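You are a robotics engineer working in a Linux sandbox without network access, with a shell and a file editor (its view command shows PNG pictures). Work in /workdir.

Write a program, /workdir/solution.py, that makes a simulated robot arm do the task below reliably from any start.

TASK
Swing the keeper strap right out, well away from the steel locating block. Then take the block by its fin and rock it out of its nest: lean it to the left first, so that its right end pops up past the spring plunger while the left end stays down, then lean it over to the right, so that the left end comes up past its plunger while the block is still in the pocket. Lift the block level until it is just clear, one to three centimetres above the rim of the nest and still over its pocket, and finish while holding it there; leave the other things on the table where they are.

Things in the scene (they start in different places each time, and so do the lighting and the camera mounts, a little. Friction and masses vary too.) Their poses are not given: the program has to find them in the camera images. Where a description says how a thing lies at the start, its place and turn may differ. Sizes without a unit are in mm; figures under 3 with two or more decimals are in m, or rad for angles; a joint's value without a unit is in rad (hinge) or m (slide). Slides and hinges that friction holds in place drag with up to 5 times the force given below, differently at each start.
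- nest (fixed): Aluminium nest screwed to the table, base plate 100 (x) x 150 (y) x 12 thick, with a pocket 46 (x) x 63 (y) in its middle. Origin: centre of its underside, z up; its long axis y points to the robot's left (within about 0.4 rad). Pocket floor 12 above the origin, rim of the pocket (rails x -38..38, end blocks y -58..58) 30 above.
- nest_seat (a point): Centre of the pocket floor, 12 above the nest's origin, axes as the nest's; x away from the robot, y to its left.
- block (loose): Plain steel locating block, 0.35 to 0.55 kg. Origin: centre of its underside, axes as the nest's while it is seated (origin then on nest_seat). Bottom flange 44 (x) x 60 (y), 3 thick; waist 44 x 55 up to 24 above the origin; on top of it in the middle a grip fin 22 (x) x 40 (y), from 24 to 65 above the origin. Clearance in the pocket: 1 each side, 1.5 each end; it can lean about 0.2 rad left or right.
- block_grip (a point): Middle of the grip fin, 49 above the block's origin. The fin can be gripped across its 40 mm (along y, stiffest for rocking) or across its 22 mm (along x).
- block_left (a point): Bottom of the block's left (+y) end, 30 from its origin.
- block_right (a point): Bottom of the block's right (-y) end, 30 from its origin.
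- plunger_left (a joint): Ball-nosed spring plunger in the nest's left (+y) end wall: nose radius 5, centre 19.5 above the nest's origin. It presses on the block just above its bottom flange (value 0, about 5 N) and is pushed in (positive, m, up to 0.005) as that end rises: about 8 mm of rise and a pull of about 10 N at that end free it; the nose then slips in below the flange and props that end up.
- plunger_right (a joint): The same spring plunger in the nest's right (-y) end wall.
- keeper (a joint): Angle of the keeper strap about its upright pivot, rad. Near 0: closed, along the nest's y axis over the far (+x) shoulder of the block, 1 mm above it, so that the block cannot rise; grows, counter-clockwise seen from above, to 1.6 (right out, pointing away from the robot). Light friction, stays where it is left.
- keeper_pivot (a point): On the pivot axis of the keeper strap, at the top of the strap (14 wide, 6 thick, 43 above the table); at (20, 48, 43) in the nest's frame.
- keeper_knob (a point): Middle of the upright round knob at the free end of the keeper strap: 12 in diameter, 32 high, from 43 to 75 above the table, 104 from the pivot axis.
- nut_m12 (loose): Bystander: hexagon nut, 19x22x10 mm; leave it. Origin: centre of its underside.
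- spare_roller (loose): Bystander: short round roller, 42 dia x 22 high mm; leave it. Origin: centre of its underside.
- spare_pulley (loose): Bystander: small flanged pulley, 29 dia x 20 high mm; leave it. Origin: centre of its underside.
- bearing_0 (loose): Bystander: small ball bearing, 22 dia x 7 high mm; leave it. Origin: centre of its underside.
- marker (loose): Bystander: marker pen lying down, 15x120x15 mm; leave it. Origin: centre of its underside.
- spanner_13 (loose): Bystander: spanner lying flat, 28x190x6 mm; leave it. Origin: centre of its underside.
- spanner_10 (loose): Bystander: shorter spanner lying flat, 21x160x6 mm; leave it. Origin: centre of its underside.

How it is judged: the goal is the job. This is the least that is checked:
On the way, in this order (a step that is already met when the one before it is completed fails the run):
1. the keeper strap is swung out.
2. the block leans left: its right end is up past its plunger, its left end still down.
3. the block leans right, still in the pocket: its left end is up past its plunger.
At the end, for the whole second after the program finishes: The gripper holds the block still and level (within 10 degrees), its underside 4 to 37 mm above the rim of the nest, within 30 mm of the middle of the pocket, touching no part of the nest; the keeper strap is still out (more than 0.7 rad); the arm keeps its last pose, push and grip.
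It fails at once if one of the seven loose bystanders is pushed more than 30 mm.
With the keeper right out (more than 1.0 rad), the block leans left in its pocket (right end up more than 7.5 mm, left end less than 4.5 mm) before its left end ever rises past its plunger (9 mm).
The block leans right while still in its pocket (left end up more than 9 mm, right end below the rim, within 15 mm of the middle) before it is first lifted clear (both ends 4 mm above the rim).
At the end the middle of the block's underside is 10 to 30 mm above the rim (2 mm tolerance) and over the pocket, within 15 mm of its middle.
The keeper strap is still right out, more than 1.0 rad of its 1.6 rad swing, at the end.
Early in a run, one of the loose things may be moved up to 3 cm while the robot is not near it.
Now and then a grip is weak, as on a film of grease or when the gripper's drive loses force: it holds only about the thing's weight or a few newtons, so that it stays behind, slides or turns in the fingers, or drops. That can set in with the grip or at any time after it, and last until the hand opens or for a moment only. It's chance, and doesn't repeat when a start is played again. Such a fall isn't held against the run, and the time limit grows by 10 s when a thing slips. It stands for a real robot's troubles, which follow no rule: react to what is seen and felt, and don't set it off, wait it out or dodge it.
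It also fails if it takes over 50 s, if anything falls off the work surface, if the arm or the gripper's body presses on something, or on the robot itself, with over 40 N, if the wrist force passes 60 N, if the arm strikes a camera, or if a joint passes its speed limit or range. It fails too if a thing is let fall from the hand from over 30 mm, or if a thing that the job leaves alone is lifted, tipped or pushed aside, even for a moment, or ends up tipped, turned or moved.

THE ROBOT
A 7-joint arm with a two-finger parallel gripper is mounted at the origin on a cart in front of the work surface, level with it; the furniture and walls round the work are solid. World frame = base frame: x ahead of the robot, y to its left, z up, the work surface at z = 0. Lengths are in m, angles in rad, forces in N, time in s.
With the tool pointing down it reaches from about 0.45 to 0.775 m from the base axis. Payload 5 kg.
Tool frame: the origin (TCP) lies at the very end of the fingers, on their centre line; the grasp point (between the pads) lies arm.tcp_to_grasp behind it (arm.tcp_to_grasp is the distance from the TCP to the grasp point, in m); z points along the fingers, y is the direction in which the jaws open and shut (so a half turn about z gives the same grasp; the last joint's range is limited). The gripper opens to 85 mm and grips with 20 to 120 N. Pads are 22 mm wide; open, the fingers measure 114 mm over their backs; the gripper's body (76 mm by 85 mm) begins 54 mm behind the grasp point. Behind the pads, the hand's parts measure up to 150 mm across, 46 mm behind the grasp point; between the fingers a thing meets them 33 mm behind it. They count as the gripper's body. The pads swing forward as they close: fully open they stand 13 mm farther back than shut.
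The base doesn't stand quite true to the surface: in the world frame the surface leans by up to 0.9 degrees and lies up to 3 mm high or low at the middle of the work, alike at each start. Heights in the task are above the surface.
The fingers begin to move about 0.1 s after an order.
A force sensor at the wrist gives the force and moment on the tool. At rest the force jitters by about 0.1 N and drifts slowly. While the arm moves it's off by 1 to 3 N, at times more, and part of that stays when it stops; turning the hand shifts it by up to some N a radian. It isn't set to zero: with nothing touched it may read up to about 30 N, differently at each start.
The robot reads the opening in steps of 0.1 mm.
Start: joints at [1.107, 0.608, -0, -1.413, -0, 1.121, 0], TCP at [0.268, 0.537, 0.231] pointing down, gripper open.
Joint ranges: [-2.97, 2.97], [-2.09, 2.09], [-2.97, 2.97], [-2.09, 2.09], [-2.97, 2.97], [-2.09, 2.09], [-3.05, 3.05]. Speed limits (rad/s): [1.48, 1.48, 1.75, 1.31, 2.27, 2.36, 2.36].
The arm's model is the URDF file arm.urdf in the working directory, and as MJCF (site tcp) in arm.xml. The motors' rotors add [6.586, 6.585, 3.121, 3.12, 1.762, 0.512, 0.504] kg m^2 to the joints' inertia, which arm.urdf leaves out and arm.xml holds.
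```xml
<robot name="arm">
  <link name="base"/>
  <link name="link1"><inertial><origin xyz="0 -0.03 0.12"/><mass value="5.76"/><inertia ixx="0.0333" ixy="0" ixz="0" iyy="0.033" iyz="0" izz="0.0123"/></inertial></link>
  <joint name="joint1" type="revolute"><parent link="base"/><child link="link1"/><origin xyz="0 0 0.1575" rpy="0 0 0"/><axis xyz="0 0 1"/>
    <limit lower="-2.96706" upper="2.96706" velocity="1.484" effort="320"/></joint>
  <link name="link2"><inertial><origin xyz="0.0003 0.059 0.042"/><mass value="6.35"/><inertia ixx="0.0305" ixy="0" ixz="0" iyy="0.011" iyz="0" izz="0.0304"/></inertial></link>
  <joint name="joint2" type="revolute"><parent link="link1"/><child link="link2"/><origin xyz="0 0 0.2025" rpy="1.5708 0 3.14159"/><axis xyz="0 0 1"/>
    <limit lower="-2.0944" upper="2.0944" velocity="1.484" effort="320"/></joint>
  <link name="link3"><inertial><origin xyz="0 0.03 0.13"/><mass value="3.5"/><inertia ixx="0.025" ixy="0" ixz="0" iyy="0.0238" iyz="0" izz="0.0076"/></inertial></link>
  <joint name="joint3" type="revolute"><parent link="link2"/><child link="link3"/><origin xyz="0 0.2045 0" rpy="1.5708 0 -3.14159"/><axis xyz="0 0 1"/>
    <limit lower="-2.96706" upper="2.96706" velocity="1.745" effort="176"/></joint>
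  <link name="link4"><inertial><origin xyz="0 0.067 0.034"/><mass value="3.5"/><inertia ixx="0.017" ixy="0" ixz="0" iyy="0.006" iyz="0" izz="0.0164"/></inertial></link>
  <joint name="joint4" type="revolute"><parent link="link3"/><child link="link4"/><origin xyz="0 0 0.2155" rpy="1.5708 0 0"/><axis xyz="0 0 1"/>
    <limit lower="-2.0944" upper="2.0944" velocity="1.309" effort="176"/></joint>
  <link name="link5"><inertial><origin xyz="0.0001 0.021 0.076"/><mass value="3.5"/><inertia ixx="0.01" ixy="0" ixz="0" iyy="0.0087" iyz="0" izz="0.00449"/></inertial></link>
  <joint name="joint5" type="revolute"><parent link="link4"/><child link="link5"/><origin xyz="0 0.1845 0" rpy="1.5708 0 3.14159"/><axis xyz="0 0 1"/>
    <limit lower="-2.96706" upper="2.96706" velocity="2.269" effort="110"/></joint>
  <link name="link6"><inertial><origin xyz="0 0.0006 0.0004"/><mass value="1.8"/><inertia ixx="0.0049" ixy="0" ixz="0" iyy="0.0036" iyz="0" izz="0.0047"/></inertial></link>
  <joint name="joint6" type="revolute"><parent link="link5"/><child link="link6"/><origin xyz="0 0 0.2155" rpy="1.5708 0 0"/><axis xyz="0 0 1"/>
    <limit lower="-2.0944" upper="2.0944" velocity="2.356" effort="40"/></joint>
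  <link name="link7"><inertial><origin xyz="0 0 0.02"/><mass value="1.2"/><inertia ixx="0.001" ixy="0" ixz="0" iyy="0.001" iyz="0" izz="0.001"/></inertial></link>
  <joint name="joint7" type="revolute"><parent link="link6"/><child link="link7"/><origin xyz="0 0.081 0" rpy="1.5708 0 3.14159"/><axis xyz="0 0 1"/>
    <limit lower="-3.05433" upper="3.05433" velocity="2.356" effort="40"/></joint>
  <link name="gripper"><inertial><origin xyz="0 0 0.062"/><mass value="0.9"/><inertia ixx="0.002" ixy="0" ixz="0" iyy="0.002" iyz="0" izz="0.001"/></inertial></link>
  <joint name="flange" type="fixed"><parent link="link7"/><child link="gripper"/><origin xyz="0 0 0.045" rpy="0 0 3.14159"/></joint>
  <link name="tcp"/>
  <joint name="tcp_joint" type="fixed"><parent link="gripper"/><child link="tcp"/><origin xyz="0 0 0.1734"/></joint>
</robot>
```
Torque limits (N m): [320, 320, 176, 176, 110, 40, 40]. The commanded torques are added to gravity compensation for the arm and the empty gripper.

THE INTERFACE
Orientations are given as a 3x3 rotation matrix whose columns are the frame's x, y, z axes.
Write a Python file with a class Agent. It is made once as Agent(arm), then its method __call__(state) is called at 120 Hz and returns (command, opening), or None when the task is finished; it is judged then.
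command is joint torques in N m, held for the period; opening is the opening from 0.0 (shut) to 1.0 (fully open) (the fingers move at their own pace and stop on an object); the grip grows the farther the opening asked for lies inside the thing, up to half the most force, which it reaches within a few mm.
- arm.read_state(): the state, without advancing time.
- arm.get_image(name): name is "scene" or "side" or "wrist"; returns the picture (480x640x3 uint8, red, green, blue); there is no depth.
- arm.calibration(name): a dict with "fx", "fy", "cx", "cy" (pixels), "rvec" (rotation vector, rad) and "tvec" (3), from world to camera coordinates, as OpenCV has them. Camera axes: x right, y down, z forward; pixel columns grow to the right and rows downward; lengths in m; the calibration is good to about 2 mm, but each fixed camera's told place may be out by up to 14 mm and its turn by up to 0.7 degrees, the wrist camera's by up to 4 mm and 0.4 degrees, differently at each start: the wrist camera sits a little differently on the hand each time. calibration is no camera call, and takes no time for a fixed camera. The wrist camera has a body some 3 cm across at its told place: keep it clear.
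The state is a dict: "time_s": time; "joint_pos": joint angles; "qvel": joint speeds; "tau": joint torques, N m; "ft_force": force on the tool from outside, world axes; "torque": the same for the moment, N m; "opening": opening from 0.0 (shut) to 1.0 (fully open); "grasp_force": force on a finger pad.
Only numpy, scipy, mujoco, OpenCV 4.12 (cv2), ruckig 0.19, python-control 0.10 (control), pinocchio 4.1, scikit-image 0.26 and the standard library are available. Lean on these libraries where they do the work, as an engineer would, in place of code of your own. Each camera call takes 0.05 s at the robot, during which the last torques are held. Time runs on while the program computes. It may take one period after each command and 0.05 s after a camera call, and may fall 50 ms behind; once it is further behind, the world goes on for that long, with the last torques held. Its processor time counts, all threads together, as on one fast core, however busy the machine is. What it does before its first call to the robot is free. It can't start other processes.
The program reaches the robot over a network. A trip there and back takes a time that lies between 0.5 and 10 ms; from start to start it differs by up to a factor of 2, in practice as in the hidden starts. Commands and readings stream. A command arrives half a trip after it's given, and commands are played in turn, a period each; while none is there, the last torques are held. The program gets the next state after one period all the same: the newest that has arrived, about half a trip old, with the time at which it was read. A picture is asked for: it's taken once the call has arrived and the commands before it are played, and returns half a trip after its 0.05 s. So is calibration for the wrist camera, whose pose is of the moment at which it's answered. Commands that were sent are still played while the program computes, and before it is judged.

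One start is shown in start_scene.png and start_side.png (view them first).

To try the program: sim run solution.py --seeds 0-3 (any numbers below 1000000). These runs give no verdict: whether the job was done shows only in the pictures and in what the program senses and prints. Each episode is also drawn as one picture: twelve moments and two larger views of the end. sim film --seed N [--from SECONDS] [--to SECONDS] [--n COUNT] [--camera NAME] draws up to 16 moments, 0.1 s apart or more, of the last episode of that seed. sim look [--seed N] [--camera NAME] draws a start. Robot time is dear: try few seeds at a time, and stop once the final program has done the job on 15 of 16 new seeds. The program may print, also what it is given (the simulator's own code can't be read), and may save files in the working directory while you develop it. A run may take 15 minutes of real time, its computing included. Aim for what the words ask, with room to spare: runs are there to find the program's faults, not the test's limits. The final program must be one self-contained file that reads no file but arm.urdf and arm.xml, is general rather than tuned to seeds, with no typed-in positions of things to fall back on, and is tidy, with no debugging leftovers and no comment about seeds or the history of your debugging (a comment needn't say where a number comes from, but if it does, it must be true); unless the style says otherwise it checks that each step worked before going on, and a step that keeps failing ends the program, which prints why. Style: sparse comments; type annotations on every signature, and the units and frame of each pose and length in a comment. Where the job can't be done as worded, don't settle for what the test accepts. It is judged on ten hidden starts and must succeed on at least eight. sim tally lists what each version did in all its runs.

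View /workdir/start_scene.png

View /workdir/start_side.png

```bash
cd /workdir; ls -la; cat arm.xml; sim --help; sim run --help; sim look --help; nproc
```

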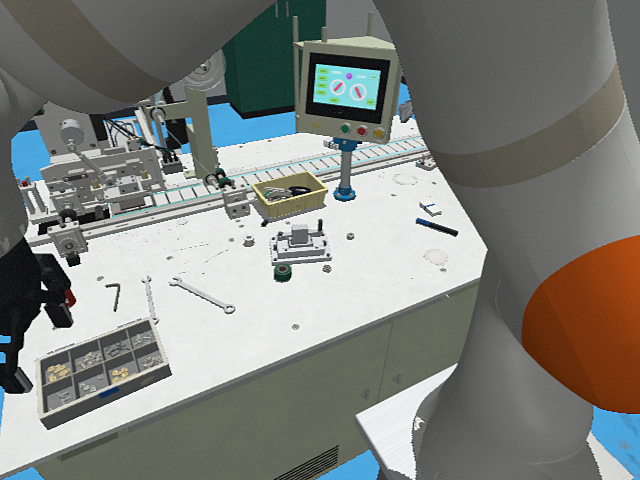

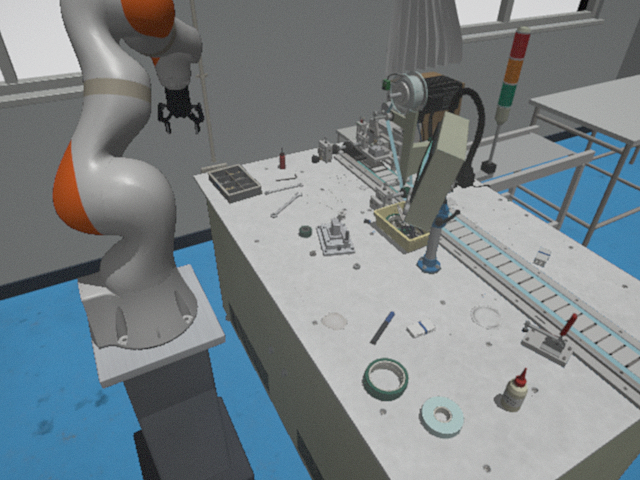

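```text
total 1036
drwxr-xr-x  3 agent agent   4096 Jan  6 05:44 .
drwxr-xr-x 23 root  root    4096 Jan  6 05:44 ..
-rw-r--r--  1 agent agent   3293 Jan  1  1970 arm.urdf
-rw-r--r--  1 agent agent   2247 Jan  1  1970 arm.xml
drwxr-xr-x  2 agent agent   4096 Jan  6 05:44 pics
-rw-r--r--  1 agent agent 512166 Jan  1  1970 start_scene.png
-rw-r--r--  1 agent agent 520986 Jan  1  1970 start_side.png
<mujoco model="arm">
  <compiler angle="radian" eulerseq="XYZ"/>
  <worldbody>
    <body name="link1" pos="0 0 0.1575" euler="0 0 0">
      <joint name="joint1" axis="0 0 1" range="-2.96706 2.96706" armature="6.59"/>
      <inertial pos="0 -0.03 0.12" mass="5.76" fullinertia="0.0333 0.033 0.0123 0 0 0"/>
      <body name="link2" pos="0 0 0.2025" euler="1.5708 0 3.14159">
        <joint name="joint2" axis="0 0 1" range="-2.0944 2.0944" armature="6.58"/>
        <inertial pos="0.0003 0.059 0.042" mass="6.35" fullinertia="0.0305 0.011 0.0304 0 0 0"/>
        <body name="link3" pos="0 0.2045 0" euler="1.5708 0 -3.14159">
          <joint name="joint3" axis="0 0 1" range="-2.96706 2.96706" armature="3.12"/>
          <inertial pos="0 0.03 0.13" mass="3.5" fullinertia="0.025 0.0238 0.0076 0 0 0"/>
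          <body name="link4" pos="0 0 0.2155" euler="1.5708 0 0">
            <joint name="joint4" axis="0 0 1" range="-2.0944 2.0944" armature="3.12"/>
            <inertial pos="0 0.067 0.034" mass="3.5" fullinertia="0.017 0.006 0.0164 0 0 0"/>
            <body name="link5" pos="0 0.1845 0" euler="1.5708 0 3.14159">
              <joint name="joint5" axis="0 0 1" range="-2.96706 2.96706" armature="1.76"/>
              <inertial pos="0.0001 0.021 0.076" mass="3.5" fullinertia="0.01 0.0087 0.00449 0 0 0"/>
              <body name="link6" pos="0 0 0.2155" euler="1.5708 0 0">
                <joint name="joint6" axis="0 0 1" range="-2.0944 2.0944" armature="0.512"/>
                <inertial pos="0 0.0006 0.0004" mass="1.8" fullinertia="0.0049 0.0036 0.0047 0 0 0"/>
                <body name="link7" pos="0 0.081 0" euler="1.5708 0 3.14159">
                  <joint name="joint7" axis="0 0 1" range="-3.05433 3.05433" armature="0.504"/>
                  <inertial pos="0 0 0.02" mass="1.2" fullinertia="0.001 0.001 0.001 0 0 0"/>
                  <body name="gripper" pos="0 0 0.045" euler="0 0 3.14159">
                    <inertial pos="0 0 0.062" mass="0.9" diaginertia="0.002 0.002 0.001"/>
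                    <site name="tcp" pos="0 0 0.1734"/>
                  </body>
                </body>
              </body>
            </body>
          </body>
        </body>
      </body>
    </body>
  </worldbody>
</mujoco>usage: sim [-h] {run,look,film,tally} ...

positional arguments:
  {run,look,film,tally}

options:
  -h, --help            show this help message and exit
usage: sim run [-h] [--seeds SEEDS] [--film] program

positional arguments:
  program

options:
  -h, --help     show this help message and exit
  --seeds SEEDS
  --film
usage: sim look [-h] [--seed SEED] [--camera CAMERA]

options:
  -h, --help       show this help message and exit
  --seed SEED
  --camera CAMERA
4
```

```bash
cd /workdir; for s in 0 1 2 3 4 5; do sim look --seed $s; done; sim look --seed 0 --camera wrist; ls pics; sim tally; sim film --help
```

```text
picture: /workdir/pics/look_1.png
picture: /workdir/pics/look_2.png
picture: /workdir/pics/look_3.png
picture: /workdir/pics/look_4.png
picture: /workdir/pics/look_5.png
picture: /workdir/pics/look_6.png
picture: /workdir/pics/look_7.png
look_1.png
look_2.png
look_3.png
look_4.png
look_5.png
look_6.png
look_7.png
no runs yet
usage: sim film [-h] [--seed SEED] [--from START] [--to STOP] [--n N]
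                [--camera CAMERA]

options:
  -h, --help       show this help message and exit
  --seed SEED
  --from START
  --to STOP
  --n N
  --camera CAMERA
```

```bash
cd /workdir; python3 -c "
import cv2,numpy as np
I=[cv2.imread(f'pics/look_{i}.png') for i in range(1,8)]
print([i.shape for i in I])
cv2.imwrite('m.png',np.vstack([np.hstack(I[0:3]),np.hstack(I[3:6])]))"
```

View /workdir/m.png

View /workdir/pics/look_7.png

```text
[(480, 640, 3), (480, 640, 3), (480, 640, 3), (480, 640, 3), (480, 640, 3), (480, 640, 3), (480, 640, 3)]
```

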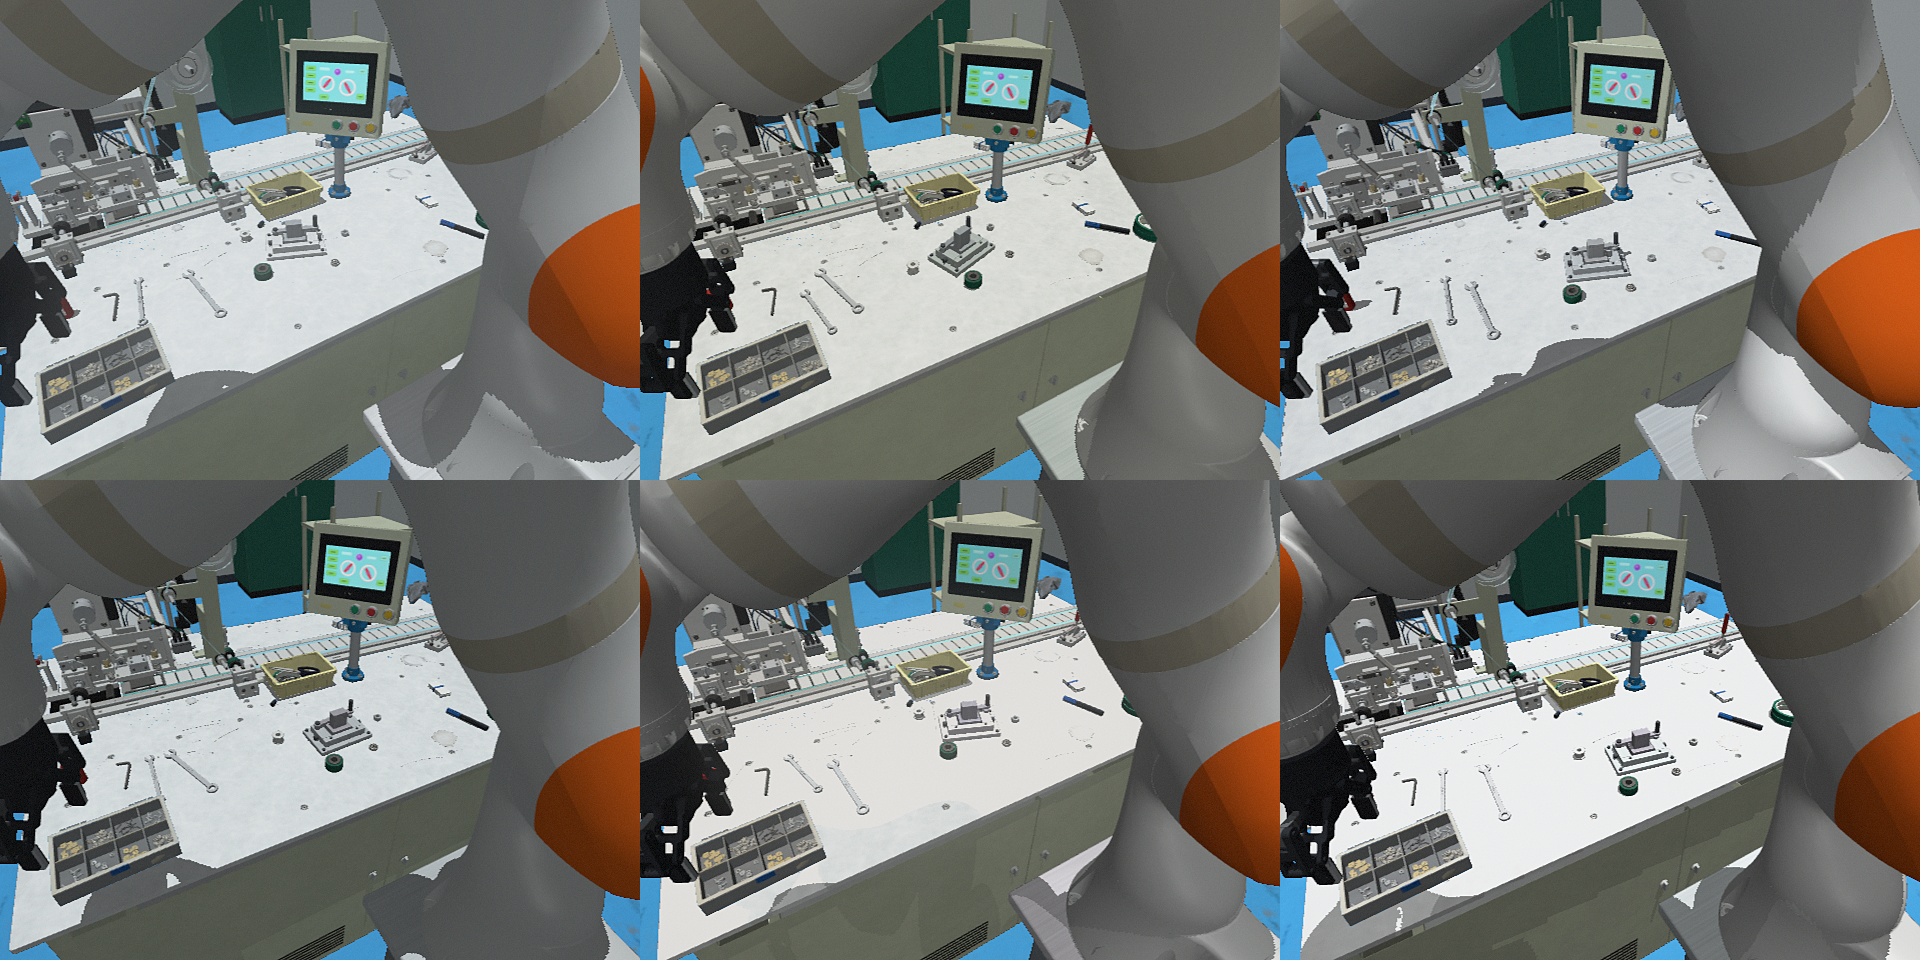

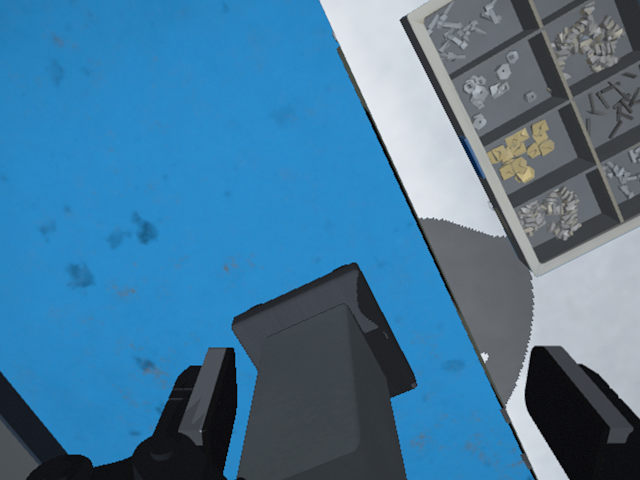

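```bash
cd /workdir; mkdir -p data; cat > probe0.py <<'E'
import numpy as np, pickle, time
class Agent:
    def __init__(s, arm):
        s.arm=arm; s.n=0
        print(arm.tcp_to_grasp, [a for a in dir(arm) if not a.startswith('_')])
        print(arm.read_state())
        d={}
        for c in ['scene','side','wrist']:
            d[c]=(arm.get_image(c),arm.calibration(c)); print(c,d[c][1], arm.read_state()['time_s'])
        d['state']=arm.read_state()
        pickle.dump(d,open('data/p0.pkl','wb'))
    def __call__(s,st):
        s.n+=1
        if s.n%6==0: print(st)
        if s.n>24: return None
        return np.zeros(7),1.0
E
sim run probe0.py --seeds 0; ls data pics
```

```text
seed 0: ran (1.66 s)
  peaks (forces smoothed over 0.04 s; joint_speed as a share of its limit): {'wrist_N': 0.4, 'joint_speed': 0.01}
  printed:
    0.0187 ['PlanningError', 'calibration', 'get_image', 'read_state', 'tcp_to_grasp']
    {'time_s': 0.0, 'joint_pos': array([ 1.10699160e+00,  6.08345937e-01,  6.12319899e-06, -1.41360593e+00,
            1.78202165e-05,  1.12059333e+00,  3.49146308e-06]), 'qvel': array([-1.54497074e-03, -6.38755994e-04, -1.27471588e-03, -4.59633817e-05,
            7.24658670e-04,  2.36097543e-03,  2.34484427e-04]), 'tau': array([ 6.22242700e-01, -5.83359673e+01, -1.32100257e-01,  2.38370803e+01,
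           -6.19028970e-01,  1.72147311e-02,  6.68816276e-02]), 'ft_force': array([  6.7786097 ,  13.16437647, -22.05899829]), 'torque': array([ 0.30138352, -0.39130549, -0.14450255]), 'grasp_force': 0.0, 'opening': 0.9999765807962527}
    scene {'fx': 397.5860082823464, 'fy': 397.5860082823464, 'cx': 322.96123655920474, 'cy': 239.5866421260163, 'rvec': array([ 1.20696271, -2.13992587,  1.04440532]), 'tvec': array([0.27238205, 0.30986157, 0.63444096])} 0.05
    side {'fx': 459.8495247253047, 'fy': 459.8495247253047, 'cx': 325.00434324423156, 'cy': 233.98564274817912, 'rvec': array([ 2.12576474, -0.58073509,  0.27989382]), 'tvec': array([-0.44393666,  0.22365829,  1.20800239])} 0.1
    wrist {'fx': 509.2602654121357, 'fy': 509.2602654121357, 'cx': 315.94902568566545, 'cy': 236.87332199884406, 'rvec': array([-2.74020991,  0.64828055,  0.10912418]), 'tvec': array([0.01845894, 0.52454729, 0.57630782])} 0.1583
    {'time_s': 0.2, 'joint_pos': array([ 1.10699370e+00,  6.08354084e-01,  2.87601410e-06, -1.41359275e+00,
            1.47627724e-05,  1.12058470e+00,  2.18830414e-06]), 'qvel': array([-0.00031166, -0.00152249, -0.0001571 , -0.0012303 , -0.00086567,
           -0.00101647, -0.00106407]), 'tau': array([ 7.04390349e-01, -5.83160870e+01, -1.48624182e-01,  2.38157911e+01,
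           -7.11947648e-01, -2.41356561e-02, -2.34874083e-02]), 'ft_force': array([  6.61919724,  13.14437543, -22.18590184]), 'torque': array([ 0.31221043, -0.38331666, -0.12854743]), 'grasp_force': 0.0, 'opening': 0.9999765807962527}
    {'time_s': 0.25, 'joint_pos': array([ 1.10699491e+00,  6.08356366e-01,  3.56665969e-06, -1.41358289e+00,
            1.39289667e-05,  1.12057220e+00,  1.90072417e-06]), 'qvel': array([ 0.00055918,  0.00180265,  0.00123152,  0.00079333, -0.00015446,
            0.0006625 ,  0.0005793 ]), 'tau': array([  0.63290722, -58.36396482,  -0.16941584,  23.74122299,
            -0.57273325,  -0.07556997,  -0.08356142]), 'ft_force': array([  6.7132684 ,  13.04490979, -22.04955878]), 'torque': array([ 0.31337396, -0.39525257, -0.14390786]), 'grasp_force': 0.0, 'opening': 0.9999765807962527}
    {'time_s': 0.3, 'joint_pos': array([ 1.10699424e+00,  6.08359897e-01,  6.20743839e-07, -1.41357776e+00,
            1.79594294e-05,  1.12056164e+00, -1.27402504e-07]), 'qvel': array([ 0.00122086,  0.00072974, -0.00062025,  0.00170192, -0.00060372,
           -0.00018013,  0.00069305]), 'tau': array([ 6.67622673e-01, -5.82641687e+01, -1.05917878e-01,  2.38938476e+01,
           -6.70301430e-01,  3.21905275e-02, -1.85138951e-02]), 'ft_force': array([  6.69680667,  13.15295082, -22.0865073 ]), 'torque': array([ 0.30290024, -0.36502036, -0.15562911]), 'grasp_force': 0.0, 'opening': 0.9999765807962527}
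    {'time_s': 0.35, 'joint_pos': array([ 1.10699228e+00,  6.08364830e-01,  2.81823223e-06, -1.41356397e+00,
            1.71898041e-05,  1.12055054e+00, -2.43095713e-06]), 'qvel': array([-0.00033351, -0.00080339,  0.00015297, -0.00028971, -0.00065546,
           -0.00073434, -0.00026416]), 'tau': array([ 6.66545933e-01, -5.83698730e+01, -1.54390341e-01,  2.39547569e+01,
           -5.95281132e-01,  1.58377189e-02,  7.87052933e-02]), 'ft_force': array([  6.80992051,  13.29197087, -22.0004466 ]), 'torque': array([ 0.31315341, -0.39092163, -0.12748803]), 'grasp_force': 0.0, 'opening': 0.9999765807962527}
seed 0 drawn, picture: /workdir/pics/film_1_0.png
1 run
data:
p0.pkl

pics:
film_1_0.png
look_1.png
look_2.png
look_3.png
look_4.png
look_5.png
look_6.png
look_7.png
```

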